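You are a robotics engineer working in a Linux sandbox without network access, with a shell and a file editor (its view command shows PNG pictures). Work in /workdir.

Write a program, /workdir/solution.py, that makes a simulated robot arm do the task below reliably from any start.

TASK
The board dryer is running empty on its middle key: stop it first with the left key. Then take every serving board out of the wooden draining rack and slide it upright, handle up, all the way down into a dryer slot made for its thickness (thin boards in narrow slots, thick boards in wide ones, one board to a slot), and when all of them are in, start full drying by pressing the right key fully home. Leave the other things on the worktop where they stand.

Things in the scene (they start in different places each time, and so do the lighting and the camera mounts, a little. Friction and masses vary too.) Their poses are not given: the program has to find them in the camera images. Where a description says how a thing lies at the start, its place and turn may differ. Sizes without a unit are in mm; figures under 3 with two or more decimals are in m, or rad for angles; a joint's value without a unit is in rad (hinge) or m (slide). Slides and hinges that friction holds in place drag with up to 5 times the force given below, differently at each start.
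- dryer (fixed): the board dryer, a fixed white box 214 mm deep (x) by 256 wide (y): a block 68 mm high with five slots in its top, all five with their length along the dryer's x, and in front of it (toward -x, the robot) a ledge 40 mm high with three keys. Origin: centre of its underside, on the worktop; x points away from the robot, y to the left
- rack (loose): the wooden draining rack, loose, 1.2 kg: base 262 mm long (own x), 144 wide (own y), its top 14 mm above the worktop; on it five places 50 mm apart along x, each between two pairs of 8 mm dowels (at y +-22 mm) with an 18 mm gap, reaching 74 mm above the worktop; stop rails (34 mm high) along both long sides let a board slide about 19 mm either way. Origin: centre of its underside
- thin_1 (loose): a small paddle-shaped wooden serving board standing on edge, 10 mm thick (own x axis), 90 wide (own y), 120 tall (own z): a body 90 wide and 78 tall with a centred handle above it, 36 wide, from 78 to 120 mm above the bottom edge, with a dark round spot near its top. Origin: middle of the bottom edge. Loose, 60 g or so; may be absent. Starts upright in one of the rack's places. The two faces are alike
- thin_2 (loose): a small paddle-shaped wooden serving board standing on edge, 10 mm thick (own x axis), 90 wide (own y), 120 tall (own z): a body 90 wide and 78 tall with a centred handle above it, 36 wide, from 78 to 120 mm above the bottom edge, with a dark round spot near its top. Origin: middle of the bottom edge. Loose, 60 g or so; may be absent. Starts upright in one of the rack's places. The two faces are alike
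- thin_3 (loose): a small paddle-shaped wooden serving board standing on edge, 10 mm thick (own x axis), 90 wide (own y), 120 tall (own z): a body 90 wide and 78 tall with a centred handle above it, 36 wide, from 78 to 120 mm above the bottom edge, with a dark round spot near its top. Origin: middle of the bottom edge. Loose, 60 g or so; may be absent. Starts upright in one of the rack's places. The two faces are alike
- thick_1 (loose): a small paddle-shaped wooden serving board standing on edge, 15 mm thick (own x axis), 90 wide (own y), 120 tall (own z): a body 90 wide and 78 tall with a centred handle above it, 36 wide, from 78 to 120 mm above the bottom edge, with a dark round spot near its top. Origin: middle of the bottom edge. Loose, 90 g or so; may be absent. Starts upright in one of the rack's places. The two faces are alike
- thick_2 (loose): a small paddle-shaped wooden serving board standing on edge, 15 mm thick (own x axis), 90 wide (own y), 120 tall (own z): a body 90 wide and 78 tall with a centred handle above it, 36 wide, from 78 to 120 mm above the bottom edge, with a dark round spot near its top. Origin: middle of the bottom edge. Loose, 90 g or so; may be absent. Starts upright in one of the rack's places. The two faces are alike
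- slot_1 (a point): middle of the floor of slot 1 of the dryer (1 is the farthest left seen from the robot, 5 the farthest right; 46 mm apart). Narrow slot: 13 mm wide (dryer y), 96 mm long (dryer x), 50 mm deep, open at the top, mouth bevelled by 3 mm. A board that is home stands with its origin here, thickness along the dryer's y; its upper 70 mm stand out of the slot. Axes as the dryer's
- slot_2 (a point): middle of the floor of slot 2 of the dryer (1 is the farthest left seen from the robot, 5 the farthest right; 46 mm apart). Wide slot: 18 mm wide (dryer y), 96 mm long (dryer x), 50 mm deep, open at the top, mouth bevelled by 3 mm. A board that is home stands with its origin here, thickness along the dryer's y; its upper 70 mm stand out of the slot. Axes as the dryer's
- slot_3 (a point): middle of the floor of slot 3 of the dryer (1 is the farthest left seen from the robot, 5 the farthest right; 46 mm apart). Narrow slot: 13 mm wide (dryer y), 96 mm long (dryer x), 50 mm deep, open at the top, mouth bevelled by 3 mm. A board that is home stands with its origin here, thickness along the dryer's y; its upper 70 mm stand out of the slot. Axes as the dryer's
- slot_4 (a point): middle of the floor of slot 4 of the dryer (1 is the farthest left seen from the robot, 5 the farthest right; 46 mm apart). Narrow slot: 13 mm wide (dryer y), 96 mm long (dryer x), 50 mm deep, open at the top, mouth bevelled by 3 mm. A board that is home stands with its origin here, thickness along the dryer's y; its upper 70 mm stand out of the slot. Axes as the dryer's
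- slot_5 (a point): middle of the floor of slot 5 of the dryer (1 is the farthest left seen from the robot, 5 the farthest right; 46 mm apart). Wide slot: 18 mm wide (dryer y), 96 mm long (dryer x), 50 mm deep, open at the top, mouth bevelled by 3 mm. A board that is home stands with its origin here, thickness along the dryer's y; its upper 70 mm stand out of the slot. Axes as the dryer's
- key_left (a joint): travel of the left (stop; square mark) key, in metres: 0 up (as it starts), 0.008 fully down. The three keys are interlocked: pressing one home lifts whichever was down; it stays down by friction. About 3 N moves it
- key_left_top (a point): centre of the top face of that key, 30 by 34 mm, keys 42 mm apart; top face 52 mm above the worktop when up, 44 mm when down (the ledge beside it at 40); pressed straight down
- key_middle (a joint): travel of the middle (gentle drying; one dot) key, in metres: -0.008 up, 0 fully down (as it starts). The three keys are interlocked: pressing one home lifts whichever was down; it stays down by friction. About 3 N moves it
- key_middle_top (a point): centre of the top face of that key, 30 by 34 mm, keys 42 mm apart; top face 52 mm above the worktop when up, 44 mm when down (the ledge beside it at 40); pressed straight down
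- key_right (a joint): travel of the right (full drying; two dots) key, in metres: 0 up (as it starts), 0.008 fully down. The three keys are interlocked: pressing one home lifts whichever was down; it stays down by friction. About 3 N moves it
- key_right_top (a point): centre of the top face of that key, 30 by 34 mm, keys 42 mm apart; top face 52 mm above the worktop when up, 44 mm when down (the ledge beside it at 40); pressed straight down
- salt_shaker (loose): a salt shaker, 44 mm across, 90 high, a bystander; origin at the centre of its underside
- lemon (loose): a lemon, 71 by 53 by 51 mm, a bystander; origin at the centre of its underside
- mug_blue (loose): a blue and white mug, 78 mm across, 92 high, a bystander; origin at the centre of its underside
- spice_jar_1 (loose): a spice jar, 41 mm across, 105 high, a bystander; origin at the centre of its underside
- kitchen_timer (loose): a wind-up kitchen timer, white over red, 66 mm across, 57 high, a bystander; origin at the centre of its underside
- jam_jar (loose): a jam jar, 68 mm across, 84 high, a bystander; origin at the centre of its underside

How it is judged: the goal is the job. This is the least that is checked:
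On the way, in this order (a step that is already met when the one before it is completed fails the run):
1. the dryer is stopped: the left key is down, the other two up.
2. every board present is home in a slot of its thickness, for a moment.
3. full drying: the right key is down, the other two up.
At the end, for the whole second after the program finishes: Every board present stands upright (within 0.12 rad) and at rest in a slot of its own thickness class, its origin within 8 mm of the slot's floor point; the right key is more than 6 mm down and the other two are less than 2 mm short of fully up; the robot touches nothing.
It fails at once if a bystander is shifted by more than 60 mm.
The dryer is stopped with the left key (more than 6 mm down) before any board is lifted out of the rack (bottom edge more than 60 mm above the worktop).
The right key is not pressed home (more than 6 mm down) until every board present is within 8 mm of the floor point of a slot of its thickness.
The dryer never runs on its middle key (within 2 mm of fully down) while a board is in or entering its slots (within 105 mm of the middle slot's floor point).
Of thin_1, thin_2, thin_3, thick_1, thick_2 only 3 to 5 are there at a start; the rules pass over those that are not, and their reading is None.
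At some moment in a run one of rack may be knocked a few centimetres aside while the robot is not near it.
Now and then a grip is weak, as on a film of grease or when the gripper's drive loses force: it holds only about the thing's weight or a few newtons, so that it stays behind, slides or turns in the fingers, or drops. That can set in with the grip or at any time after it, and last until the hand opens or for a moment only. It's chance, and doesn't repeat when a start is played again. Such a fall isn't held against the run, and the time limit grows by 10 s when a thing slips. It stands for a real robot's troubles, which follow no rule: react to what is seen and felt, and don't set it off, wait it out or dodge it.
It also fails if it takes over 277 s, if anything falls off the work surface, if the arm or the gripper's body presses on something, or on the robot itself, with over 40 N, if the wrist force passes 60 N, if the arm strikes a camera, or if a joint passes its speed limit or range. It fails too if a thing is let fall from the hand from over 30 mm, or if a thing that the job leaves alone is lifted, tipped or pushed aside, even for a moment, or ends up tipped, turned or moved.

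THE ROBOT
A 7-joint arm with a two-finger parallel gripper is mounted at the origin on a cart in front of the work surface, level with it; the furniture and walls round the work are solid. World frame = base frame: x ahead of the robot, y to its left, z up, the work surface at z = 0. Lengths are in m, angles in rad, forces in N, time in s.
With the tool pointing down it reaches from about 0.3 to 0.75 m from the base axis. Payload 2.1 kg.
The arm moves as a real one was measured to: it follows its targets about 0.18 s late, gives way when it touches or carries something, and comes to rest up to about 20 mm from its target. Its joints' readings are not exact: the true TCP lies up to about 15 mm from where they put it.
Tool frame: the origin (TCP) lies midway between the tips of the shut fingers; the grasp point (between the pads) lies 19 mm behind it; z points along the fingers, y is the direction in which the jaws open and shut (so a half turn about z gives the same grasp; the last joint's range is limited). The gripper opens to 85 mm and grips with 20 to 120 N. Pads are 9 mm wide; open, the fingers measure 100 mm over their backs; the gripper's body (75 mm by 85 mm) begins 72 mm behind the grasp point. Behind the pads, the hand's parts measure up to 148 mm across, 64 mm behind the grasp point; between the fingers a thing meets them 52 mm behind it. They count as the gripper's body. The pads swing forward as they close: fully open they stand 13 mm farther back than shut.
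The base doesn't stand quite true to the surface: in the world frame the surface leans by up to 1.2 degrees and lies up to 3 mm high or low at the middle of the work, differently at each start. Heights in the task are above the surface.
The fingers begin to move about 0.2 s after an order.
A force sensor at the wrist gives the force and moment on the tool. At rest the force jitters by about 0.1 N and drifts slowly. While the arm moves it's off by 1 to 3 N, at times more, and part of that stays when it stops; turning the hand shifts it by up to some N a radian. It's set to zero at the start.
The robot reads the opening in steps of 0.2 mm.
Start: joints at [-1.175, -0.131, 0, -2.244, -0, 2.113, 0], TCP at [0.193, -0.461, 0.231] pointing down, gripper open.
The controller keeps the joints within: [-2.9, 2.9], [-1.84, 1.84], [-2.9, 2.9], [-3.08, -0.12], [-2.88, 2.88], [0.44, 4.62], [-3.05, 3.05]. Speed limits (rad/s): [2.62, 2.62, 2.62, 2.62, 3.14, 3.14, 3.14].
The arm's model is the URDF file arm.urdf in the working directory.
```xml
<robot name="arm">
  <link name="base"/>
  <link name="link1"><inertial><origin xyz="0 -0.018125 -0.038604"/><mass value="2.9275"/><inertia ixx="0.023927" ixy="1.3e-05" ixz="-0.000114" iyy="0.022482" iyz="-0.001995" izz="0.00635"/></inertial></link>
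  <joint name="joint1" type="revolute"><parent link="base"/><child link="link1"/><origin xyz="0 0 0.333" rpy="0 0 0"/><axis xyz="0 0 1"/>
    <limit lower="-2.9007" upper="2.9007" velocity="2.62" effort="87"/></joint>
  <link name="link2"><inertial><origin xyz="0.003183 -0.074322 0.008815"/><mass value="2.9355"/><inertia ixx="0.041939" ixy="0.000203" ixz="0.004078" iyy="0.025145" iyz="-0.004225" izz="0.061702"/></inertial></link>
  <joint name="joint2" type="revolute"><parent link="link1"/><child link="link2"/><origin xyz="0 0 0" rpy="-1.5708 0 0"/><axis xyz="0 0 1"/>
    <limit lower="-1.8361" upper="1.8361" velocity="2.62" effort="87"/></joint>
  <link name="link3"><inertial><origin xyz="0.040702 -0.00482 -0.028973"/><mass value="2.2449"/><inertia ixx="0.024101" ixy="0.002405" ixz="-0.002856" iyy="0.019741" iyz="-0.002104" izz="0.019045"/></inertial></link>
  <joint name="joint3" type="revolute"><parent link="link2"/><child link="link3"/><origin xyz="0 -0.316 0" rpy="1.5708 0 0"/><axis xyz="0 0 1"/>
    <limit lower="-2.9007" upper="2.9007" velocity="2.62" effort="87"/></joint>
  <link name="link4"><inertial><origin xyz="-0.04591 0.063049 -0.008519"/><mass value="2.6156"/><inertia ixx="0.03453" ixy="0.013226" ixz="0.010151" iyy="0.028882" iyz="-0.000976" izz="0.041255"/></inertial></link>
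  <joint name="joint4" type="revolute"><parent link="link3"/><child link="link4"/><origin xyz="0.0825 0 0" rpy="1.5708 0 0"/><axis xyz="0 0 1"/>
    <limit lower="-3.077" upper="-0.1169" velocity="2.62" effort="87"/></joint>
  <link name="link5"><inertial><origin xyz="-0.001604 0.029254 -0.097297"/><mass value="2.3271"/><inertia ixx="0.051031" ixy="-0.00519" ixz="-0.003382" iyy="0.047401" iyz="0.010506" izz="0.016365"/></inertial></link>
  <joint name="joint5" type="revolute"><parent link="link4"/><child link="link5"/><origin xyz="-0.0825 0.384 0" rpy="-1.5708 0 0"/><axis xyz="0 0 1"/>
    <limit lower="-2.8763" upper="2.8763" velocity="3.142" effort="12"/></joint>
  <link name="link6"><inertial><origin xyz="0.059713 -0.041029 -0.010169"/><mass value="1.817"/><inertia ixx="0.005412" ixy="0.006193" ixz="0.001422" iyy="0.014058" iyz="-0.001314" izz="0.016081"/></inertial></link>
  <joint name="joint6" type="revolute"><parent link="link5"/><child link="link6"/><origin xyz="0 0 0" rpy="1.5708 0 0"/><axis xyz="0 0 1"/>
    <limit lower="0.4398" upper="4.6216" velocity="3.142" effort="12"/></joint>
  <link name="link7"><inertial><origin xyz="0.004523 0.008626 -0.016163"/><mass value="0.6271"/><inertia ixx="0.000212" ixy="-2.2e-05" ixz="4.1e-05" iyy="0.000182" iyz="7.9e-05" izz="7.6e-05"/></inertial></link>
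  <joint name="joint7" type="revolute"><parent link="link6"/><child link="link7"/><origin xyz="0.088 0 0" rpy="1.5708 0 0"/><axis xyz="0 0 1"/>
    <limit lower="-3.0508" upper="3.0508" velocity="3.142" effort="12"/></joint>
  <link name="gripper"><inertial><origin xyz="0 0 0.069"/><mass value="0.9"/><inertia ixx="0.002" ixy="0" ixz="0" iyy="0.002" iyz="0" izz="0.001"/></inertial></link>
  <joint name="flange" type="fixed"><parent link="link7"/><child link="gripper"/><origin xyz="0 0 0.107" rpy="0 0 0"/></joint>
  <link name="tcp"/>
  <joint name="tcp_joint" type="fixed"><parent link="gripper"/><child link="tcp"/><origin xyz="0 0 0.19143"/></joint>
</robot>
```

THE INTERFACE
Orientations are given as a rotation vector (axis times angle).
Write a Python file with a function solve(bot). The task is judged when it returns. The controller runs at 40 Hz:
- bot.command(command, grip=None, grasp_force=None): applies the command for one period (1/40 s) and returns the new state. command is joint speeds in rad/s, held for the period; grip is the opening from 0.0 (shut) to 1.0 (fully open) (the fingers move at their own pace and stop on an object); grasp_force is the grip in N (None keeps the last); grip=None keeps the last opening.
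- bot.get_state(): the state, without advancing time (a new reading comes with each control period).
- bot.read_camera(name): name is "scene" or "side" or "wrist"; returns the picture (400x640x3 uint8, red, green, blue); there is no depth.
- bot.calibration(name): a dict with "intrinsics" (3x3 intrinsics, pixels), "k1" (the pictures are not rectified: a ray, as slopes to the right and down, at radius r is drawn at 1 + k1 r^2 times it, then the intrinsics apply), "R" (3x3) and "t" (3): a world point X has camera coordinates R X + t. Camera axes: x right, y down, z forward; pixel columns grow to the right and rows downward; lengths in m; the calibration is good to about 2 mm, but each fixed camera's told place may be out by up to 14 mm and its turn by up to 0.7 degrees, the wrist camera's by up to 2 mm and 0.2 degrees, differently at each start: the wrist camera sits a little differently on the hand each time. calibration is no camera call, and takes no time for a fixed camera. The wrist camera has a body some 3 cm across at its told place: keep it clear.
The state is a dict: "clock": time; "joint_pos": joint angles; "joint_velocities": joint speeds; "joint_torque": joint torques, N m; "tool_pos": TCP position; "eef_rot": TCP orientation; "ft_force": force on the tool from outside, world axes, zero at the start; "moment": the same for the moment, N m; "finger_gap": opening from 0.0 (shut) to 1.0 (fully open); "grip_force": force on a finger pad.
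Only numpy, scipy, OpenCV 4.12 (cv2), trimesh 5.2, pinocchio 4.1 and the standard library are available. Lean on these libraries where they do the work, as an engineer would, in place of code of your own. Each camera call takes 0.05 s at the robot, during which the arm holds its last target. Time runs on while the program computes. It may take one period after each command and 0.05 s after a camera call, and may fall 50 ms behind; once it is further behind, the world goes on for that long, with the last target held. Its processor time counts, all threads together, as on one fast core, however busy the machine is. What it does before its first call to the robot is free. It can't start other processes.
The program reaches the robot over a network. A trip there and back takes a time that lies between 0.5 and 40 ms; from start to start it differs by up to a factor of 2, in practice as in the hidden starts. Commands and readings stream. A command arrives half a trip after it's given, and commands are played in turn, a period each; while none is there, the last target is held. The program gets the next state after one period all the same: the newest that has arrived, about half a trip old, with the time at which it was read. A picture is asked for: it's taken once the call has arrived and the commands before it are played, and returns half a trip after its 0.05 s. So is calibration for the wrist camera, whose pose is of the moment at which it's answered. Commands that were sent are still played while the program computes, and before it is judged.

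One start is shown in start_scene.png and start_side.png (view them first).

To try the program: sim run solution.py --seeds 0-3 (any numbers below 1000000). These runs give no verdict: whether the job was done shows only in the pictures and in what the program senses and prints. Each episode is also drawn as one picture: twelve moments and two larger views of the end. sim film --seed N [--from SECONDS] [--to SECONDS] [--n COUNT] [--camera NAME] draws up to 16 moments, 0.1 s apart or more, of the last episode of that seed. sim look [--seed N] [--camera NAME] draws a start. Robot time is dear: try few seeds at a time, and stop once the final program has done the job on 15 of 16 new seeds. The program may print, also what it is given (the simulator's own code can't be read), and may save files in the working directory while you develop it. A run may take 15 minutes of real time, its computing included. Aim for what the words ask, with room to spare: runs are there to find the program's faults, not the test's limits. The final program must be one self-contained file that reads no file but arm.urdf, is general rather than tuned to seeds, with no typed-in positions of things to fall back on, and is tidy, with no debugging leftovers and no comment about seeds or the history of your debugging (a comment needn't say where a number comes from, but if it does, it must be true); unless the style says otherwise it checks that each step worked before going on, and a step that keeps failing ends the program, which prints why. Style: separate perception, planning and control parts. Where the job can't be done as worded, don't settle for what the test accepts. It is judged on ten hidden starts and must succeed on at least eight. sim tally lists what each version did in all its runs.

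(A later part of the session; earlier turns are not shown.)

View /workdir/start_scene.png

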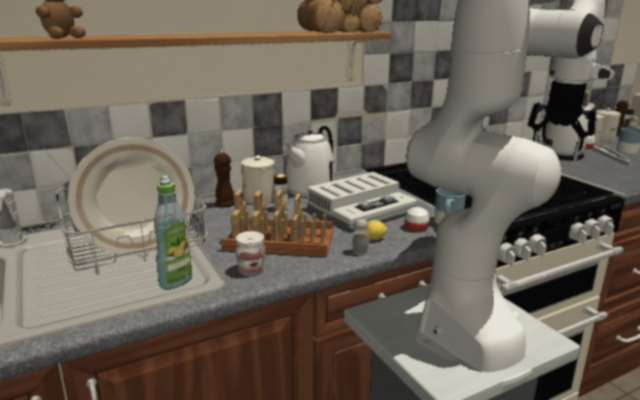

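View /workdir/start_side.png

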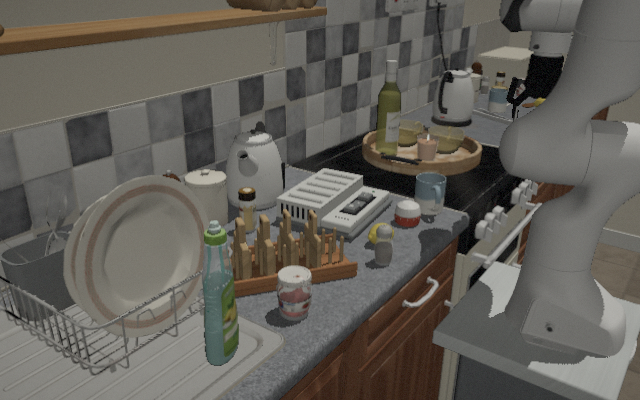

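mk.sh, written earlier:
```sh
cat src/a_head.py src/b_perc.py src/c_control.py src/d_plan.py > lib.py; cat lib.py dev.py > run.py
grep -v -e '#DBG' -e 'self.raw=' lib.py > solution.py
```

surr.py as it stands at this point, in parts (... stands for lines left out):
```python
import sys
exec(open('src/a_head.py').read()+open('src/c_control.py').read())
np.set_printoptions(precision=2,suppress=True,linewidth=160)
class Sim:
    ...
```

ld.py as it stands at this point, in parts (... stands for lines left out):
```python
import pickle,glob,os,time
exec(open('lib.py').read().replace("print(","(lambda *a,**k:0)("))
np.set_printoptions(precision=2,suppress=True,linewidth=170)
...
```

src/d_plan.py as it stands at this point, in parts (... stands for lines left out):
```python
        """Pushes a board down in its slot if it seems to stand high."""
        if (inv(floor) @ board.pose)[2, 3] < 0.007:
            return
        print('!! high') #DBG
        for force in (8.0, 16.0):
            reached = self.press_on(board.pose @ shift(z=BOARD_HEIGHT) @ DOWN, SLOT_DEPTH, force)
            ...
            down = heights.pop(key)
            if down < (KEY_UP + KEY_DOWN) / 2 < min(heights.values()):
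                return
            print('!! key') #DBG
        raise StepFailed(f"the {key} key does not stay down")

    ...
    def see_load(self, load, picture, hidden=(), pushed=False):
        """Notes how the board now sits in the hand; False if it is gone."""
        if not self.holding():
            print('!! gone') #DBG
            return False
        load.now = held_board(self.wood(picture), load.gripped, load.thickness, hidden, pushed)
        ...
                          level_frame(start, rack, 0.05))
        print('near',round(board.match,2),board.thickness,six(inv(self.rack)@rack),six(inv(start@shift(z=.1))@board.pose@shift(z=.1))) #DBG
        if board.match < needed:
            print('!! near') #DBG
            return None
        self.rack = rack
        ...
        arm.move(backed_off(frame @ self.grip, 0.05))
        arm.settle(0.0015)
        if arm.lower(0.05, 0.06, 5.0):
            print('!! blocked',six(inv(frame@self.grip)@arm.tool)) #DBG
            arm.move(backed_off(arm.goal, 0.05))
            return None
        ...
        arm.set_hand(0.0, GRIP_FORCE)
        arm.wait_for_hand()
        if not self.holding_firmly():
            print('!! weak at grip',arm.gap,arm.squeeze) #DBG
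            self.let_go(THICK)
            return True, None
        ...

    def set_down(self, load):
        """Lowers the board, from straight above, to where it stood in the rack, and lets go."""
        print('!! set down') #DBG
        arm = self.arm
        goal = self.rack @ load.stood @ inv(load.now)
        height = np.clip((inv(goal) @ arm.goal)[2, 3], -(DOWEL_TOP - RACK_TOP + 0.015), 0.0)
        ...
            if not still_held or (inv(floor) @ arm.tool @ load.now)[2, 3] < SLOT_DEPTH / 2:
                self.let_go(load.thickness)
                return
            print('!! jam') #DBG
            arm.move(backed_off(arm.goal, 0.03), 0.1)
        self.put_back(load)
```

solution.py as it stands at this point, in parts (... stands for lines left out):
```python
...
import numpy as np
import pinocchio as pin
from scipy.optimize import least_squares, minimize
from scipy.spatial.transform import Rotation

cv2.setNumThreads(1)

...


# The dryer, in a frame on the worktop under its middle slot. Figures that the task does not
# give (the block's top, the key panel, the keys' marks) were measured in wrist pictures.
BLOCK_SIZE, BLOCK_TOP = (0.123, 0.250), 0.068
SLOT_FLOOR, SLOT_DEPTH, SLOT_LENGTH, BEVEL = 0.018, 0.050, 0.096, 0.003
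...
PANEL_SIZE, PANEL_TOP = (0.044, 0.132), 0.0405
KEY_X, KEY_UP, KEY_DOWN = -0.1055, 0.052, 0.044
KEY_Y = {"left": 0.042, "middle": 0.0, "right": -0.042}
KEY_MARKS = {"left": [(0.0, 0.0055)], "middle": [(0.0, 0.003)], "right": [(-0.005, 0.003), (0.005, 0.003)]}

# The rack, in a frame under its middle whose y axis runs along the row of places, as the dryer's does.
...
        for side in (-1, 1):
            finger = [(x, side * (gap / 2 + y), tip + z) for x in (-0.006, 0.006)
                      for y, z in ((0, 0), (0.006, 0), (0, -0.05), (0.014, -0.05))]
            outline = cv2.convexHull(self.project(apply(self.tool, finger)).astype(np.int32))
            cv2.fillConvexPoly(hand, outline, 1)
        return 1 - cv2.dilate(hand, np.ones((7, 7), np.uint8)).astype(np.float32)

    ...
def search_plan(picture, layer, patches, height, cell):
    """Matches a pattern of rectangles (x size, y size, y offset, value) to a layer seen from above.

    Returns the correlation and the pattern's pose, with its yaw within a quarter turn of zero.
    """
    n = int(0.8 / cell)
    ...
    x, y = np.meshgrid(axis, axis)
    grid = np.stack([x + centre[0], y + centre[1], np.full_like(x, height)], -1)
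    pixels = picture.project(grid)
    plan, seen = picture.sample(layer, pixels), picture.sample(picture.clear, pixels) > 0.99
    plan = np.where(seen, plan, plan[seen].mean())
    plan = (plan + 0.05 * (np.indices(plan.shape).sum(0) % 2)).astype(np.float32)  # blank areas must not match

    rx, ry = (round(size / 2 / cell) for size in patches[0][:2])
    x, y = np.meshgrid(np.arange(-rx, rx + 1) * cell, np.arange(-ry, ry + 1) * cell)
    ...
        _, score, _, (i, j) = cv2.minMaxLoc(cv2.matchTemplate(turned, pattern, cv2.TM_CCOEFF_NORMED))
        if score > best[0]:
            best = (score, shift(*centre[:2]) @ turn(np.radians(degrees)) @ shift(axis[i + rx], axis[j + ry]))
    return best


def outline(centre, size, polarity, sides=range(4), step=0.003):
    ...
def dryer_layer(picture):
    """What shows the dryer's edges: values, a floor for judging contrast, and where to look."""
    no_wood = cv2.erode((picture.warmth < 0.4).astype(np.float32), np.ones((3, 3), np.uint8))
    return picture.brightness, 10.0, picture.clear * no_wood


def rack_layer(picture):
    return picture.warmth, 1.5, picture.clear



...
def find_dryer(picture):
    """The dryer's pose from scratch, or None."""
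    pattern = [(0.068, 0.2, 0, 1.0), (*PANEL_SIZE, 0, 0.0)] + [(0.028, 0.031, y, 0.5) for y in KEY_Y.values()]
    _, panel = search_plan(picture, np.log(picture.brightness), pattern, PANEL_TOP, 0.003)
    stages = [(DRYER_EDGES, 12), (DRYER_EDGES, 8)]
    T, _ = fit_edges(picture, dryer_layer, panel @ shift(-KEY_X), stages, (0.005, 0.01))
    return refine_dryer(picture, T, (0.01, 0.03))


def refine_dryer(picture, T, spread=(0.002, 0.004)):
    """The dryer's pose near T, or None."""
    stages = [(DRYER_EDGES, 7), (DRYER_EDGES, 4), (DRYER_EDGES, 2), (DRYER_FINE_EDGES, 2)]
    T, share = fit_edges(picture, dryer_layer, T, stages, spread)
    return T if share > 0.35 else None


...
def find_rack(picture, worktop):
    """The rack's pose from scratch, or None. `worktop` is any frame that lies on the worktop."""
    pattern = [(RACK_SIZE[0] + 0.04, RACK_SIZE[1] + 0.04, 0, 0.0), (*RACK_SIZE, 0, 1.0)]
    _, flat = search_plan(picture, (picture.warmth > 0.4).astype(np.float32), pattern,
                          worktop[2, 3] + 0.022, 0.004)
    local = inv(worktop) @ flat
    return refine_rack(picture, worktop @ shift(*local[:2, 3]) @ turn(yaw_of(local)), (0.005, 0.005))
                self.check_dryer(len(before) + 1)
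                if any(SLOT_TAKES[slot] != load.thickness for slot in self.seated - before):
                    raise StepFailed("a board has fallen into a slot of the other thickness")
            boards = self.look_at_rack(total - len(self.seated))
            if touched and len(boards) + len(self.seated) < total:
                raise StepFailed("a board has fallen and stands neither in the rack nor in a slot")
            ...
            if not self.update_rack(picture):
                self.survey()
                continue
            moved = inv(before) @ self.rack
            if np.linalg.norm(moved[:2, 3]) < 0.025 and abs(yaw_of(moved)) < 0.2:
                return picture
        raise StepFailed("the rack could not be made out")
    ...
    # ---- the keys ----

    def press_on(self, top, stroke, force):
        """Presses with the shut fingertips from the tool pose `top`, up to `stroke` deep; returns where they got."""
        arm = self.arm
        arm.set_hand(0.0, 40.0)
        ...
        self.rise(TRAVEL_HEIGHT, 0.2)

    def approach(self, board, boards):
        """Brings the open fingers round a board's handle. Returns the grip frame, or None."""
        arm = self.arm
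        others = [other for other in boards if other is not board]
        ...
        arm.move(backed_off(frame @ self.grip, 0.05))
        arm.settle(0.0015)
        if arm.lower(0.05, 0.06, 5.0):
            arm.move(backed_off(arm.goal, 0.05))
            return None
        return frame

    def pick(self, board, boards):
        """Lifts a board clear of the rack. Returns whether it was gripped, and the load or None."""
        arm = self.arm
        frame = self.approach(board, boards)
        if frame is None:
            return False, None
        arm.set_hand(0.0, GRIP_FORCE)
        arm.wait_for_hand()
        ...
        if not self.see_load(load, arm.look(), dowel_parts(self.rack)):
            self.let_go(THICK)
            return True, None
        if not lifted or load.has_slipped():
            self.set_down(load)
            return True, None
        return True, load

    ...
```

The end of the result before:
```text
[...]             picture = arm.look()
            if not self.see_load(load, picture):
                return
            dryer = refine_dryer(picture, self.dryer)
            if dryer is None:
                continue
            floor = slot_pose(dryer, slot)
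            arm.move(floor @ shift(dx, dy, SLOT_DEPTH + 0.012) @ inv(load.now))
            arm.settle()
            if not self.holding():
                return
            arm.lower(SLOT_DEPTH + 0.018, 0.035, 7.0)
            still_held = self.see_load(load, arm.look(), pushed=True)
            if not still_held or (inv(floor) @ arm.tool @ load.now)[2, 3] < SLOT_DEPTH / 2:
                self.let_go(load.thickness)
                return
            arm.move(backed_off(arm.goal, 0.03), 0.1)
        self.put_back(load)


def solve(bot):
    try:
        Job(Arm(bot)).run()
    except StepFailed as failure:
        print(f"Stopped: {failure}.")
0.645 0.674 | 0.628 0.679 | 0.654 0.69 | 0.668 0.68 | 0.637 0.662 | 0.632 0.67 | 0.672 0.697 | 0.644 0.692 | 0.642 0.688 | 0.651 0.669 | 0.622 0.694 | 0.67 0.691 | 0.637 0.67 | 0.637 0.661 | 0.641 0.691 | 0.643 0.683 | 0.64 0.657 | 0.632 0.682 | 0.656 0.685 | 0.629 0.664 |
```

```bash
cd /workdir; cat > t11.py <<'E'
exec(open('ld.py').read())
import re
pattern = [(0.068, 0.2, 0, 1.0), (*PANEL_SIZE, 0, 0.0)] + [(0.028, 0.031, y, 0.5) for y in KEY_Y.values()]
st=[(DRYER_EDGES,12),(DRYER_EDGES,8),(DRYER_EDGES,7),(DRYER_EDGES,4),(DRYER_EDGES,2),(DRYER_FINE_EDGES,2)]
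for n in sorted(glob.glob('d/r[6-9]*.txt')):
    P=[Picture(*r[:4]) for r in pickle.load(open(n[:-4]+'.pkl','rb'))[1][:2]];r=[]
    for p in P:
        s,T=search_plan(p,np.log(p.brightness),pattern,PANEL_TOP,.003);X,sh=fit_edges(p,dryer_layer,T@shift(-KEY_X),st,(.01,.02));r+=[s,sh,X[1,3]]
        if p is P[0]:
            D=X;cl=p.clear.copy();cv2.fillConvexPoly(p.clear,cv2.convexHull(p.project(apply(X,rounded_box((-.15,-.09,.04),(-.06,.09,.041),0))).astype(np.int32)),0)
            s2,T2=search_plan(p,np.log(p.brightness),pattern,PANEL_TOP,.003);p.clear=cl
            w=[s2,fit_edges(p,dryer_layer,T2@shift(-KEY_X),st,(.01,.02))[1],fit_edges(p,dryer_layer,X@shift(-.2,.15),st,(.01,.02))[1],fit_edges(p,dryer_layer,X@shift(0,.046),st,(.01,.02))[1]]
    sh=[float(m[1]) for l in open(n) if (m:=re.search(r'dryer share (\S+)',l))]
    print(n,np.array(r),'wrong',np.array(w),'min share',min(sh))
E
python t11.py
```

```text
d/r6154327.txt [ 0.81  0.73 -0.17  0.6   0.15  0.16] wrong [0.63 0.28 0.17 0.45] min share 0.73
d/r6185310.txt [ 0.87  0.7  -0.17  0.85  0.8  -0.16] wrong [0.64 0.27 0.22 0.37] min share 0.7
d/r6200703.txt [ 0.81  0.72 -0.18  0.64  0.9  -0.18] wrong [0.63 0.3  0.16 0.42] min share 0.72
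d/r6241960.txt [ 0.82  0.73 -0.14  0.88  0.87 -0.14] wrong [0.62 0.3  0.2  0.46] min share 0.73
d/r6729805.txt [ 0.82  0.67 -0.15  0.88  0.84 -0.15] wrong [0.63 0.19 0.25 0.4 ] min share 0.67
d/r6785927.txt [ 0.83  0.71 -0.17  0.69  0.83 -0.16] wrong [0.6  0.24 0.14 0.42] min share 0.71
d/r6790961.txt [ 0.82  0.68 -0.15  0.87  0.91 -0.14] wrong [0.63 0.26 0.17 0.39] min share 0.67
d/r6819659.txt [ 0.93  0.69 -0.16  0.61  0.2   0.46] wrong [0.61 0.26 0.15 0.42] min share 0.69
d/r6977222.txt [ 0.84  0.7  -0.18  0.6   0.21  0.21] wrong [0.63 0.24 0.17 0.44] min share 0.7
d/r6985311.txt [ 0.9   0.57 -0.16  0.67  0.79 -0.16] wrong [0.63 0.23 0.18 0.46] min share 0.47
d/r7005480.txt [ 0.88  0.75 -0.23  0.58  0.2   0.45] wrong [0.63 0.35 0.2  0.44] min share 0.75
d/r7019454.txt [ 0.82  0.66 -0.16  0.86  0.88 -0.15] wrong [0.65 0.22 0.19 0.42] min share 0.64
d/r7890400.txt [ 0.8   0.65 -0.18  0.74  0.83 -0.17] wrong [0.66 0.25 0.18 0.46] min share 0.58
d/r7915611.txt [ 0.82  0.67 -0.15  0.88  0.84 -0.15] wrong [0.63 0.19 0.25 0.4 ] min share 0.67
d/r7976561.txt [ 0.93  0.69 -0.16  0.61  0.21  0.46] wrong [0.61 0.26 0.15 0.42] min share 0.69
d/r8966378.txt [ 0.81  0.76 -0.18  0.64  0.59 -0.13] wrong [0.61 0.29 0.21 0.48] min share 0.76
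d/r9294605.txt [ 0.81  0.74 -0.16  0.78  0.9  -0.15] wrong [0.63 0.3  0.17 0.46] min share 0.74
d/r9335749.txt [ 0.81  0.76 -0.18  0.64  0.59 -0.13] wrong [0.61 0.29 0.21 0.48] min share 0.76
d/r9355163.txt [ 0.9   0.71 -0.14  0.91  0.74 -0.13] wrong [0.64 0.32 0.2  0.38] min share 0.7
d/r9391399.txt [ 0.82  0.72 -0.12  0.85  0.85 -0.12] wrong [0.64 0.34 0.2  0.41] min share 0.72
```

```bash
cd /workdir; python - <<'E'
def edit(f,pairs):
    s=open(f).read()
    for a,b in pairs:
        assert a in s,a
        s=s.replace(a,b)
    open(f,'w').write(s)
edit('src/a_head.py',[("from scipy.spatial.transform import Rotation\n","")])
edit('dev.py',[("import pickle,","from scipy.spatial.transform import Rotation\nimport pickle,")])
edit('ld.py',[("import pickle,","from scipy.spatial.transform import Rotation\nimport pickle,")])
edit('src/b_perc.py',[
("refine_dryer(picture, T, (0.01, 0.03))","refine_dryer(picture, T, (0.01, 0.03), least=0.48)"),
('''def refine_dryer(picture, T, spread=(0.002, 0.004)):
    """The dryer's pose near T, or None."""''','''def refine_dryer(picture, T, spread=(0.002, 0.004), least=0.35):
    """The dryer's pose near T, or None if a share less than `least` of its edges fits."""'''),
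("share > 0.35","share > least"),
("Returns the correlation and the pattern's pose,","Returns the pattern's pose,"),
("    return best\n","    return best[1]\n"),("_, panel = search","panel = search"),
('''_, flat = search_plan(picture, (picture.warmth > 0.4).astype(np.float32), pattern,
                          worktop[2, 3] + 0.022, 0.004)''','''flat = search_plan(picture, (picture.warmth > 0.4).astype(np.float32), pattern, worktop[2, 3] + 0.022, 0.004)'''),
("            outline = cv2.convexHull(","            hull = cv2.convexHull("),("(hand, outline, 1)","(hand, hull, 1)"),
("picture.clear\n\n\n\nPANEL","picture.clear\n\n\nPANEL"),
('"left": [(0.0, 0.0055)], "middle": [(0.0, 0.003)], "right": [(-0.005, 0.003), (0.005, 0.003)]}','     # (y offset, half size) of the square and the dots\n    "left": [(0.0, 0.0055)], "middle": [(0.0, 0.003)], "right": [(-0.005, 0.003), (0.005, 0.003)]}'),
("(the block's top, the key panel, the keys' marks) were measured in wrist pictures.","(the block's top, the key panel, the keys' marks) are taken from wrist pictures."),
])
edit('src/d_plan.py',[
("self.look_at_rack(total - len(self.seated))","self.look_at_rack(max(1, total - len(self.seated)))"),
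('''"""Presses with the shut fingertips from the tool pose `top`, up to `stroke` deep; returns where they got."""''','''"""Presses with the shut fingertips from the pose `top`, up to `stroke` deep; returns the pose reached."""'''),
("print('!! high') #DBG",'print("A board seems to stand high in its slot: pushing it down.")'),
("print('!! key') #DBG",'print(f"The {key} key is not down.")'),
("print('!! gone') #DBG",'print("The board is no longer in the hand.")'),
("print('!! near') #DBG",'print("The board is not where it was seen: looking again.")'),
("print('!! blocked',six(inv(frame@self.grip)@arm.tool)) #DBG",'print("The fingers met something on the way to the handle: looking again.")'),
("print('!! weak at grip',arm.gap,arm.squeeze) #DBG",'print("The grip did not take: letting go to try again.")'),
("        print('!! set down') #DBG\n",""),
("        if not lifted or load.has_slipped():\n",'        if not lifted or load.has_slipped():\n            print("The grip is weak or the board has slipped: setting it down to grip it anew.")\n'),
("print('!! jam') #DBG",'print("The board caught on the slot\'s mouth: backing off.")'),
("            moved = inv(before) @ self.rack\n","            moved = inv(before) @ self.rack\n"),
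("                return picture\n        raise StepFailed(\"the rack could",'                return picture\n            print("The rack has moved.")\n        raise StepFailed("the rack could'),
("        frame = self.approach(board, boards)\n        if frame is None:\n","        if not self.approach(board, boards):\n"),
("Returns the grip frame, or None.","Returns whether that worked."),
('''            print("The board is not where it was seen: looking again.")
            return None''','''            print("The board is not where it was seen: looking again.")
            return False'''),
('''            arm.move(backed_off(arm.goal, 0.05))
            return None
        return frame''','''            arm.move(backed_off(arm.goal, 0.05))
            return False
        return True'''),
])
E
sh mk.sh; cat > t12.py <<'E'
exec(open('ld.py').read())
P=load('r9391399')
for i in (12,13,21,29):
  p=P[i];w=WoodMap(p,1.02,.55);t=THIN if p.raw[3]<.0118 else THICK
  true=inv(p.tool)@fit_board(w,p.tool@inv(GRIP),[t],(.004,.002,0,0,0,0)).pose
  for dz,r in ((.01,0),(.02,0),(0,.15),(0,-.15),(.012,.1)):
    fake=true@shift(z=.1)@pose((0,0,dz),(0,r,0))@shift(z=-.1)
    print(i,dz,r,six(inv(true)@held_board(w,fake,t)))
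E
python t12.py; cat run.py > run2.py; cat >> run2.py <<'E'
_seat=Job.seat
def seat(self,board,floor):
    if not self.seated: board=Board(board.pose@shift(z=.009),board.thickness)
    _seat(self,board,floor)
Job.seat=seat
E
sim run run2.py --seeds 55 | grep -v drawn; grep -E "high|press" $(ls -t d/r*.txt | head -1); sed -n '330,770p' solution.py
```

```text
12 0.01 0 [ 0.18  0.   -0.8   0.    0.    0.  ]
12 0.02 0 [ 0.08 -0.   -0.56  0.    0.    0.  ]
12 0 0.15 [ 0.19  0.    0.   -0.   -0.11 -0.  ]
12 0 -0.15 [ 0.95 -0.28  0.   -0.   -0.55 -0.  ]
12 0.012 0.1 [ 0.06  0.01  1.07  0.   -0.66 -0.  ]
13 0.01 0 [ 0.08  0.03 -0.5   0.    0.    0.  ]
13 0.02 0 [-0.01  0.02 -0.34  0.    0.    0.  ]
13 0 0.15 [ 0.04  0.02  0.    0.   -0.02 -0.  ]
13 0 -0.15 [ 0.02  0.02  0.    0.   -0.01  0.  ]
13 0.012 0.1 [-0.13  0.26  1.38  0.   -0.54 -0.  ]
21 0.01 0 [ 0.39  0.   -1.01 -0.    0.    0.  ]
21 0.02 0 [ 0.37  0.02 -0.6  -0.    0.    0.  ]
21 0 0.15 [ 0.39  0.01  0.   -0.   -0.22 -0.  ]
21 0 -0.15 [10.28  0.02  0.42 -0.   -8.59  0.  ]
21 0.012 0.1 [-0.06  0.27  1.26  0.   -0.58  0.  ]
29 0.01 0 [ 0.44  0.01 -0.73 -0.    0.   -0.  ]
29 0.02 0 [ 0.27 -0.   -0.39 -0.    0.   -0.  ]
29 0 0.15 [-0.09  0.    0.   -0.    0.05  0.  ]
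29 0 -0.15 [ 0.35  0.    0.    0.   -0.2  -0.  ]
29 0.012 0.1 [-0.43  0.2   1.79  0.   -0.34 -0.  ]
seed 55: ran (93.78 s, 2.31 s of it while the program computed)
  peaks (forces smoothed over 0.04 s; joint_speed as a share of its limit): {'wrist_N': 21.55, 'joint_speed': 0.61}
  printed:
    d/r9743781
    77.7 #29 !! too few
    79.0 #30 !! too few
    80.2 #31 !! too few
    92.3 #33 Done: 3 boards are in the dryer and full drying is on.
1 run
13.9 #2 press [-1.1  -0.83  6.32  0.17 -0.25  0.05]
33.1 #11 A board seems to stand high in its slot: pushing it down.
38.0 #11 press [ 0.3   0.3  12.84 -0.09  0.04  0.03]
89.6 #32 press [-2.33 -1.81  6.93  0.38 -0.43  0.08]
                                 rounded_box((-handle, -t, SHOULDER - 0.01), (handle, t, BOARD_HEIGHT), EDGE_RADIUS)])


def rack_colour(picture, rack):
    """The warmth and redness of the rack's base, most of which shows between the boards."""
    x, y = np.meshgrid(np.linspace(-0.06, 0.06, 20), np.linspace(-0.12, 0.12, 40))
    pixels = picture.project(apply(rack, np.stack([x, y, np.full_like(x, RACK_TOP)], -1)))
    return [np.percentile(picture.sample(layer, pixels), 75) for layer in (picture.warmth, picture.redness)]


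class WoodMap:
    """Where a picture shows light wood (+1), something else (-1) or nothing usable (0)."""

    ZOOM = 2

    def __init__(self, picture, rack_warmth, rack_redness):
        self.picture = picture
        warmth = picture.warmth
        not_grey = warmth - np.clip(0.4 * cv2.dilate(warmth, np.ones((7, 7), np.uint8)), 0.19, 0.28)
        not_rack = 0.86 * rack_warmth - warmth - 5 * np.clip(picture.redness - rack_redness + 0.03, 0, 0.05)
        not_grey, not_rack = (cv2.resize(layer, None, fx=self.ZOOM, fy=self.ZOOM) for layer in (not_grey, not_rack))
        light = np.clip(np.minimum(not_grey / 0.06, not_rack / 0.08), -1, 1)
        light = cv2.morphologyEx(light, cv2.MORPH_OPEN, np.ones((5, 5), np.uint8))
        self.values = light * cv2.resize(picture.clear, light.shape[::-1])

    def hulls(self, parts):
        pixels = (self.picture.project(parts) + 0.5) * self.ZOOM - 0.5
        return [cv2.convexHull(np.round(p * 16).astype(np.int32)) for p in pixels]

    def without(self, parts):
        """The values, with those behind the given convex parts set aside."""
        values = self.values.copy()
        for hull in self.hulls(np.array(parts)) if len(parts) else ():
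            cv2.fillConvexPoly(values, hull, 0, shift=4)
        return values

    def cover(self, values, parts):
        """The sum of the values within the parts' outline, and the sum of their sizes."""
        hulls = self.hulls(parts)
        corners = np.vstack(hulls)[:, 0] // 16
        low, high = np.maximum(corners.min(0), 0), np.minimum(corners.max(0) + 2, values.shape[::-1])
        if np.any(high <= low):
            return 0.0, 0.0
        window = values[low[1]:high[1], low[0]:high[0]]
        mask = np.zeros(window.shape, np.uint8)
        for hull in hulls:
            cv2.fillConvexPoly(mask, (hull - low * 16).astype(np.int32), 1, shift=4)
        inside = window[mask > 0]
        return float(inside.sum()), float(abs(inside).sum())


def fit_board(wood, start, thicknesses, spread, hidden=(), pivot=None, sunk=0.0):
    """Moves a board until its outline covers the light wood in the picture.

    `spread` holds how far it may well be from `start`, along and about the axes of the frame
    `pivot` (zero to hold one fixed); by default that is its own frame, at the handle. What lies
    behind the `hidden` parts does not count.
    """
    spread = np.asarray(spread, float)
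    free = np.flatnonzero(spread)
    pivot = start @ shift(z=GRIP_HEIGHT) if pivot is None else pivot
    from_pivot = inv(pivot) @ start
    values = wood.without(hidden)

    def board_at(x, thickness):
        offset = np.zeros(6)
        offset[free] = x * spread[free]
        moved = pose(offset[:3], (0, 0, offset[5])) @ pose(rotvec=(offset[3], offset[4], 0))
        return Board(pivot @ moved @ from_pivot, thickness, np.clip(sunk - offset[2], 0, sunk))

    def cost(x, thickness):
        return 30 * x @ x - wood.cover(values, board_at(x, thickness).parts())[0]

    fits = []
    for thickness in thicknesses:
        x = np.zeros(len(free))
        for size in (0.8, 0.3):
            options = {"initial_simplex": np.vstack([x, x + size * np.eye(len(free))]),
                       "xatol": 0.03, "fatol": 10, "maxfev": 120}
            x = minimize(cost, x, (thickness,), method="Nelder-Mead", options=options).x
        fits.append((cost(x, thickness), board_at(x, thickness)))
    board = min(fits, key=lambda fit: fit[0])[1]
    board.cover, size = wood.cover(values, board.parts())
    board.match = board.cover / max(size, 2000.0)
    return board


def dowel_parts(rack):
    r = DOWEL_RADIUS
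    return [apply(rack, rounded_box((x - r, y - r, RACK_TOP - r), (x + r, y + r, DOWEL_TOP), 0.7 * r))
            for x, y in DOWELS]


def standing_boards(wood, homes, spread, fixtures=(), sunk=0.0):
    """The boards that stand in a row of homes, given as {key: (pose, possible thicknesses)}."""
    rough = {}
    for key, (home, thicknesses) in homes.items():
        board = fit_board(wood, home, thicknesses[:1], np.r_[spread[0], np.zeros(5)], fixtures, sunk=sunk)
        if board.match > 0.3:
            rough[key] = board
    boards = {}
    for key, board in rough.items():
        others = [part for k, other in {**rough, **boards}.items() if k != key for part in other.parts()]
        board = fit_board(wood, board.pose, homes[key][1], spread, [*fixtures, *others],
                          board.pose @ shift(z=0.05), sunk)
        if board.match > 0.8:
            boards[key] = board
    return boards


def free_stands():
    """Every (x, y, yaw) on a grid at which a board could stand in the rack, clear of rails and dowels."""
    x, y, yaw = (a.ravel() for a in np.meshgrid(np.arange(-0.052, 0.053, 0.004), np.arange(-0.124, 0.125, 0.004),
                                                np.radians(np.arange(-90, 90, 5))))
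    cos, sin = np.cos(yaw), np.sin(yaw)
    free = abs(x) + BOARD_WIDTH / 2 * cos < 0.068
    for dowel_x, dowel_y in DOWELS:
        dx, dy = dowel_x - x, dowel_y - y
        free &= (abs(dx * cos + dy * sin) > BOARD_WIDTH / 2) | (abs(dy * cos - dx * sin) > 0.006)
    return np.c_[x, y, yaw][free]


FREE_STANDS = free_stands()
FACE_POINTS = np.array([(u, z) for z in (0.006, 0.03, 0.05, 0.072) for u in np.linspace(-0.04, 0.04, 7)]
                       + [(u, z) for z in (0.09, 0.112) for u in (-0.013, 0, 0.013)])


def level_frame(T, rack, height):
    """A frame at `height` up a board, with the board's yaw but level with the rack."""
    local = inv(rack) @ T
    return rack @ shift(*apply(local, (0, 0, height))) @ turn(yaw_of(local))


def odd_board(wood, rack, hidden):
    """A board that stands or leans anywhere in the rack and explains wood outside `hidden`, or None."""
    values = wood.without(hidden)
    x, y, yaw = FREE_STANDS.T[:, :, None]
    cos, sin = np.cos(yaw), np.sin(yaw)
    u, z = FACE_POINTS.T
    starts = []
    for lean in (0.0, -0.35, 0.35):
        v = -z * np.sin(lean)
        points = np.stack([x + u * cos - v * sin, y + u * sin + v * cos, RACK_TOP + z * np.cos(lean) + 0 * x], -1)
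        pixels = wood.picture.project(apply(rack, points))
        filled = Picture.sample(values, (pixels + 0.5) * wood.ZOOM - 0.5).mean(1)
        across, up = pixels[:, 6] - pixels[:, 0], pixels[:, 21] - pixels[:, 0]
        area = abs(across[:, 0] * up[:, 1] - across[:, 1] * up[:, 0]) + 0.2 * (across ** 2).sum(1)
        score = np.where(filled > 0.25, filled ** 2 * area, 0.0)
        if not starts and not score.any():
            return None
        for _ in range(2):
            if score.any():
                stand = FREE_STANDS[np.argmax(score)]
                starts.append(rack @ shift(*stand[:2], RACK_TOP) @ turn(stand[2]) @ pose(rotvec=(lean, 0, 0)))
                score[abs(np.sin(FREE_STANDS[:, 2] - stand[2])) < 0.4] = 0
    fits = [fit_board(wood, start, (THIN, THICK), (0.005, 0.005, 0, 0.05, 0, 0.08), hidden,
                      level_frame(start, rack, 0.02)) for start in starts]
    board = max(fits, key=lambda fit: fit.cover)
    return board if board.match > 0.8 else None


def boards_in_rack(wood, rack):
    """The boards that stand in the rack: first any that are not in a place, then the others."""
    dowels = dowel_parts(rack)
    homes = {place: (rack @ shift(0, y, RACK_TOP), (THIN, THICK)) for place, y in enumerate(PLACE_Y)}
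    boards = list(standing_boards(wood, homes, (0.012, 0.003, 0.002, 0.04, 0.0, 0.05), dowels).values())
    boards.sort(key=lambda board: board.pose[1, 3])
    while len(boards) < len(SLOT_Y):
        board = odd_board(wood, rack, dowels + [part for other in boards for part in other.parts()])
        if board is None:
            break
        boards.insert(0, board)
    return boards


def slot_pose(dryer, slot):
    return dryer @ shift(0, SLOT_Y[slot], SLOT_FLOOR)


def boards_in_dryer(wood, dryer):
    """The boards that stand in the dryer, by slot."""
    homes = {slot: (slot_pose(dryer, slot), (thickness,)) for slot, thickness in enumerate(SLOT_TAKES)}
    spread = (0.003, 0.001, 0.003, 0.02, 0.03, 0.01)
    return standing_boards(wood, homes, spread, sunk=SLOT_DEPTH - BEVEL - EDGE_RADIUS)


def held_board(wood, gripped, thickness, hidden=(), pushed=False):
    """The pose in the tool frame of a board that was gripped at the pose `gripped`.

    The camera sees it edge on, which shows where its bottom edge is and how far it has slid.
    A small sideways change is taken as a shift and a large one as a swing about the pads. A
    slide counts if it is more than noise, and upwards only if the board was `pushed` from below.
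    """
    start = wood.picture.tool @ gripped
    change = inv(start) @ fit_board(wood, start, [thickness], (0.003, 0.001, 0.005, 0, 0, 0), hidden).pose
    if abs(change[0, 3]) > 0.006:
        change = inv(start) @ fit_board(wood, start, [thickness], (0, 0.001, 0.005, 0, 0.06, 0), hidden).pose
    slide = apply(change, (0, 0, GRIP_HEIGHT))[2] - GRIP_HEIGHT
    if abs(slide) < 0.006 or (slide > 0 and not pushed):
        change = shift(z=-slide) @ change
    return gripped @ change


# ======================================================================================
# Control
# ======================================================================================

DT = 1 / 40
FULL_OPENING = 0.085


class Kinematics:
    """The arm's model. Joint 3 is left where it is, which gives one posture for each tool pose."""

    FREE = [0, 1, 3, 4, 5, 6]
    MARGIN = 0.06

    def __init__(self):
        self.model = pin.buildModelFromUrdf("arm.urdf")
        self.data = self.model.createData()
        self.tcp = self.model.getFrameId("tcp")
        self.flange = self.model.getFrameId("gripper")

    def forward(self, q):
        pin.framesForwardKinematics(self.model, self.data, q)
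        return self.data.oMf[self.tcp].homogeneous.copy()

    def jacobian(self, q, frame):
        return pin.computeFrameJacobian(self.model, self.data, q, frame, pin.LOCAL_WORLD_ALIGNED)

    def inertia_torque(self, q, acceleration):
        rest = np.zeros(7)
        loaded = pin.rnea(self.model, self.data, q, rest, acceleration).copy()
        return loaded - pin.rnea(self.model, self.data, q, rest, rest)

    def inverse(self, T, seed):
        q = seed.copy()
        for _ in range(60):
            now = self.forward(q)
            error = np.r_[T[:3, 3] - now[:3, 3], pin.log3(T[:3, :3] @ now[:3, :3].T)]
            if np.linalg.norm(error) < 1e-6:
                break
            J = self.jacobian(q, self.tcp)[:, self.FREE]
            q[self.FREE] += np.clip(np.linalg.solve(J.T @ J + 1e-6 * np.eye(6), J.T @ error), -0.3, 0.3)
        inside = (np.all(q > self.model.lowerPositionLimit + self.MARGIN)
                  and np.all(q < self.model.upperPositionLimit - self.MARGIN))
        if np.linalg.norm(error) > 1e-4 or not inside:
            raise StepFailed(f"the tool cannot reach {T[:3, 3].round(3)}")
        return q


class Servo:
    """Makes the soft, sticky joints follow a reference.

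    The arm acts as a spring and damper towards its target, with dry friction in each joint
    (the figures approximate its recorded moves). The target is led by as much as that takes,
    and an integral term takes up the rest.
    """

    JOINT_SPRING = np.array([40, 30, 50, 25, 35, 25, 10.0])
    JOINT_DAMPER = np.array([4, 6, 5, 5, 3, 2, 1.0])
    HAND_SPRING = np.array([400, 400, 400, 15, 15, 15.0])
    HAND_DAMPER = np.array([37, 37, 37, 2, 2, 2.0])
    FRICTION = np.array([0.85, 1.1, 0.0, 0.95, 0.5, 0.55, 0.5])
    BIAS = np.array([-0.4, -1.0, 0.0, 0.65, 0.0, -0.22, 0.0])
    LAG = 5                 # periods from a command to the reading that shows it
    INTEGRAL_GAIN = 2.5
    INTEGRAL_LIMIT = np.array([3, 4, 0, 4, 1.2, 1.2, 0.8])
    DEAD_ZONE = np.array([3, 3, 3, 4, 10, 10, 20]) * 1e-4

    def __init__(self, kinematics, q):
        self.kin = kinematics
        self.target = q.copy()
        self.history = deque([q.copy()] * (self.LAG + 1), maxlen=self.LAG + 1)
        self.integral = np.zeros(7)
        self.push = np.zeros(7)

    def speeds(self, reference, measured, press=0.0):
        """The joint speeds to command for this period; the tool bears down with `press` newtons."""
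        h = self.history
        velocity = (reference - h[-1]) / DT
        acceleration = np.clip((velocity - (h[-1] - h[-2]) / DT) / DT, -4, 4)
        h.append(reference.copy())
        error = h[0] - measured
        J = self.kin.jacobian(reference, self.kin.flange)
        spring = np.diag(self.JOINT_SPRING) + J.T @ (self.HAND_SPRING[:, None] * J)
        damper = np.diag(self.JOINT_DAMPER) + J.T @ (self.HAND_DAMPER[:, None] * J)
        outside = error - np.clip(error, -self.DEAD_ZONE, self.DEAD_ZONE)
        wanted = np.clip((velocity + 4.0 * outside) / 0.003, -1, 1)
        self.push += 0.5 * (0.85 * wanted - self.push)
        if not press:
            self.integral += self.INTEGRAL_GAIN * DT * spring @ error
            self.integral = np.clip(self.integral, -self.INTEGRAL_LIMIT, self.INTEGRAL_LIMIT)
        torque = (damper @ velocity + self.kin.inertia_torque(reference, acceleration)
                  + self.FRICTION * self.push + self.BIAS + self.integral
                  - press * self.kin.jacobian(reference, self.kin.tcp)[2])
        speeds = np.clip((reference + np.linalg.solve(spring, torque) - self.target) / DT, -2.2, 2.2)
        self.target += speeds * DT
        return speeds


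class Arm:
    """Straight-line tool moves, the hand, the wrist sensor and the wrist camera."""

    def __init__(self, bot):
        self.kin = Kinematics()
        self.bot = bot
        self.state = bot.get_state()
        self.reference = np.array(self.state["joint_pos"])
        self.servo = Servo(self.kin, self.reference)
        self.goal = self.kin.forward(self.reference)
        self.forces = deque([np.zeros(3)], maxlen=12)
        self.hand = {}
        told = bot.calibration("wrist")
        to_camera = shift(*told["t"])
        to_camera[:3, :3] = told["R"]
        self.camera = (np.asarray(told["intrinsics"]), told["k1"], to_camera @ self.goal)

    @property
    def tool(self):
        """The tool's pose as the joints read."""
        return self.kin.forward(np.array(self.state["joint_pos"]))

    @property
    def gap(self):
        return self.state["finger_gap"] * FULL_OPENING

    @property
    def squeeze(self):
        return self.state["grip_force"]

    def force(self, periods=3):
        """The wrist force, averaged over the last periods."""
        return np.mean(list(self.forces)[-periods:], axis=0)

    def step(self, goal, press=0.0):
        """Heads for a tool pose for one period."""
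        measured = np.array(self.state["joint_pos"])
        seed = self.reference.copy()
        seed[2] = measured[2]
        self.reference = self.kin.inverse(goal, seed)
        self.goal = goal
        self.state = self.bot.command(self.servo.speeds(self.reference, measured, press), **self.hand)
        self.forces.append(np.array(self.state["ft_force"]))

    def wait(self, seconds):
        for _ in range(round(seconds / DT)):
            self.step(self.goal)

    def move(self, goal, speed=0.3, stop=None):
        """Moves smoothly to a pose, at most at `speed`. Returns False if `stop()` cut it short."""
        start = self.goal
        travel = goal[:3, 3] - start[:3, 3]
        swing = yaw_of(goal) - yaw_of(start)
        lean = [pin.log3((turn(-yaw_of(T)) @ T @ DOWN)[:3, :3]) for T in (start, goal)]
        distance = np.linalg.norm(travel)
        seconds = max(1.88 * distance / speed, 1.88 * abs(swing) / 1.6, 2.6 * np.sqrt(distance), 0.3)
        phase, rate, stopping = 0.0, 1.0, False
        while phase < 1 and rate > 0:
            phase = min(1.0, phase + rate * DT / seconds)
            u = phase ** 3 * (10 - 15 * phase + 6 * phase ** 2)
            self.step(shift(*(start[:3, 3] + u * travel)) @ turn(yaw_of(start) + u * swing)
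                      @ pose(rotvec=lean[0] + u * (lean[1] - lean[0])) @ DOWN)
            stopping = stopping or bool(stop and stop())
            rate -= 0.125 * stopping
        return not stopping

    def settle(self, tolerance=0.0008, patience=2.0):
        """Waits until the tool rests at its goal, or for `patience` seconds."""
        recent = deque(maxlen=5)
        for _ in range(round(patience / DT)):
            self.step(self.goal)
            error = inv(self.goal) @ self.tool
            recent.append(apply(error, [[0.04, 0, 0.06], [-0.04, 0, 0]]) - [[0.04, 0, 0.06], [-0.04, 0, 0]])
            if len(recent) == recent.maxlen and np.ptp(recent, axis=0).max() < 0.0003 \
                    and np.abs(recent[-1]).max() < tolerance:
                return

    def lower(self, distance, speed, limit):
        """Feels its way along the tool's axis, yielding sideways, until it meets `limit` newtons.

        Returns whether it did; it then stops pushing.
        """
        start, rest = self.goal, self.force(10)
        offset, pace, lingering = np.zeros(3), 0.0, 0
        while lingering < 2 * Servo.LAG:
            push = start[:3, :3].T @ (self.force() - rest)
            if -push[2] > limit or np.linalg.norm(push[:2]) > 3 * limit:
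                self.stop_pushing()
                return True
            pace = min(speed, pace + 0.15 * DT, np.sqrt(0.2 * (distance - offset[2])) + 0.003)
            offset[:2] += 0.003 * DT * (push[:2] - np.clip(push[:2], -2, 2))
            offset[2] = min(distance, offset[2] + pace * DT)
            lingering += offset[2] == distance
            self.step(start @ shift(*offset))
        return False

    def stop_pushing(self):
        """Takes the goal back along the tool's axis to where the tool is."""
        self.move(self.goal @ shift(z=min(0.0, (inv(self.goal) @ self.tool)[2, 3])))

    def bear_down(self, rest, limit):
        """Presses harder and harder until the wrist feels `limit` newtons over `rest`, then eases off."""
        press = 0.0
        while press < 1.6 * limit and (self.force() - rest)[2] < limit:
            press += 10.0 * DT
            self.step(self.goal, press)
        for share in np.linspace(1, 0, 12):
            self.step(self.goal, press * share)

    def set_hand(self, gap, force=20.0):
        """Orders an opening; the fingers move while the arm goes on."""
        self.hand = {"grip": gap / FULL_OPENING, "grasp_force": force}

    def wait_for_hand(self):
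        self.wait(0.35)
        gaps = deque(maxlen=6)
        for _ in range(60):
            self.step(self.goal)
            gaps.append(self.gap)
            if len(gaps) == gaps.maxlen and np.ptp(gaps) < 0.0003:
                return

    def look(self):
        """A wrist picture. To place anything but a held board by it, the arm must be at rest."""
        image = self.bot.read_camera("wrist")
        self.step(self.goal)
        return Picture(image, self.camera, self.tool, self.gap)


# ======================================================================================
# Planning
# ======================================================================================

SEARCH_VIEWS = [(0.52, -0.15, 0.34), (0.52, 0.15, 0.34), (0.45, 0.0, 0.36), (0.58, 0.0, 0.34)]
GRIP = shift(z=GRIP_HEIGHT - 0.019) @ DOWN      # the tool in the frame of a board that it holds
APPROACH_GAP, GRIP_FORCE = 0.036, 60.0
PAD_GIVE = 0.0015                   # by which the opening reads less than a gripped board's thickness
TRAVEL_HEIGHT, CARRY_HEIGHT = 0.18, 0.245       # of the fingertips, without and with a board
CARRY_LIFT = CARRY_HEIGHT - GRIP[2, 3] - SLOT_FLOOR
# Where to aim in a slot, try after try. The soft arm creeps about 1 mm outwards on the way down.
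```

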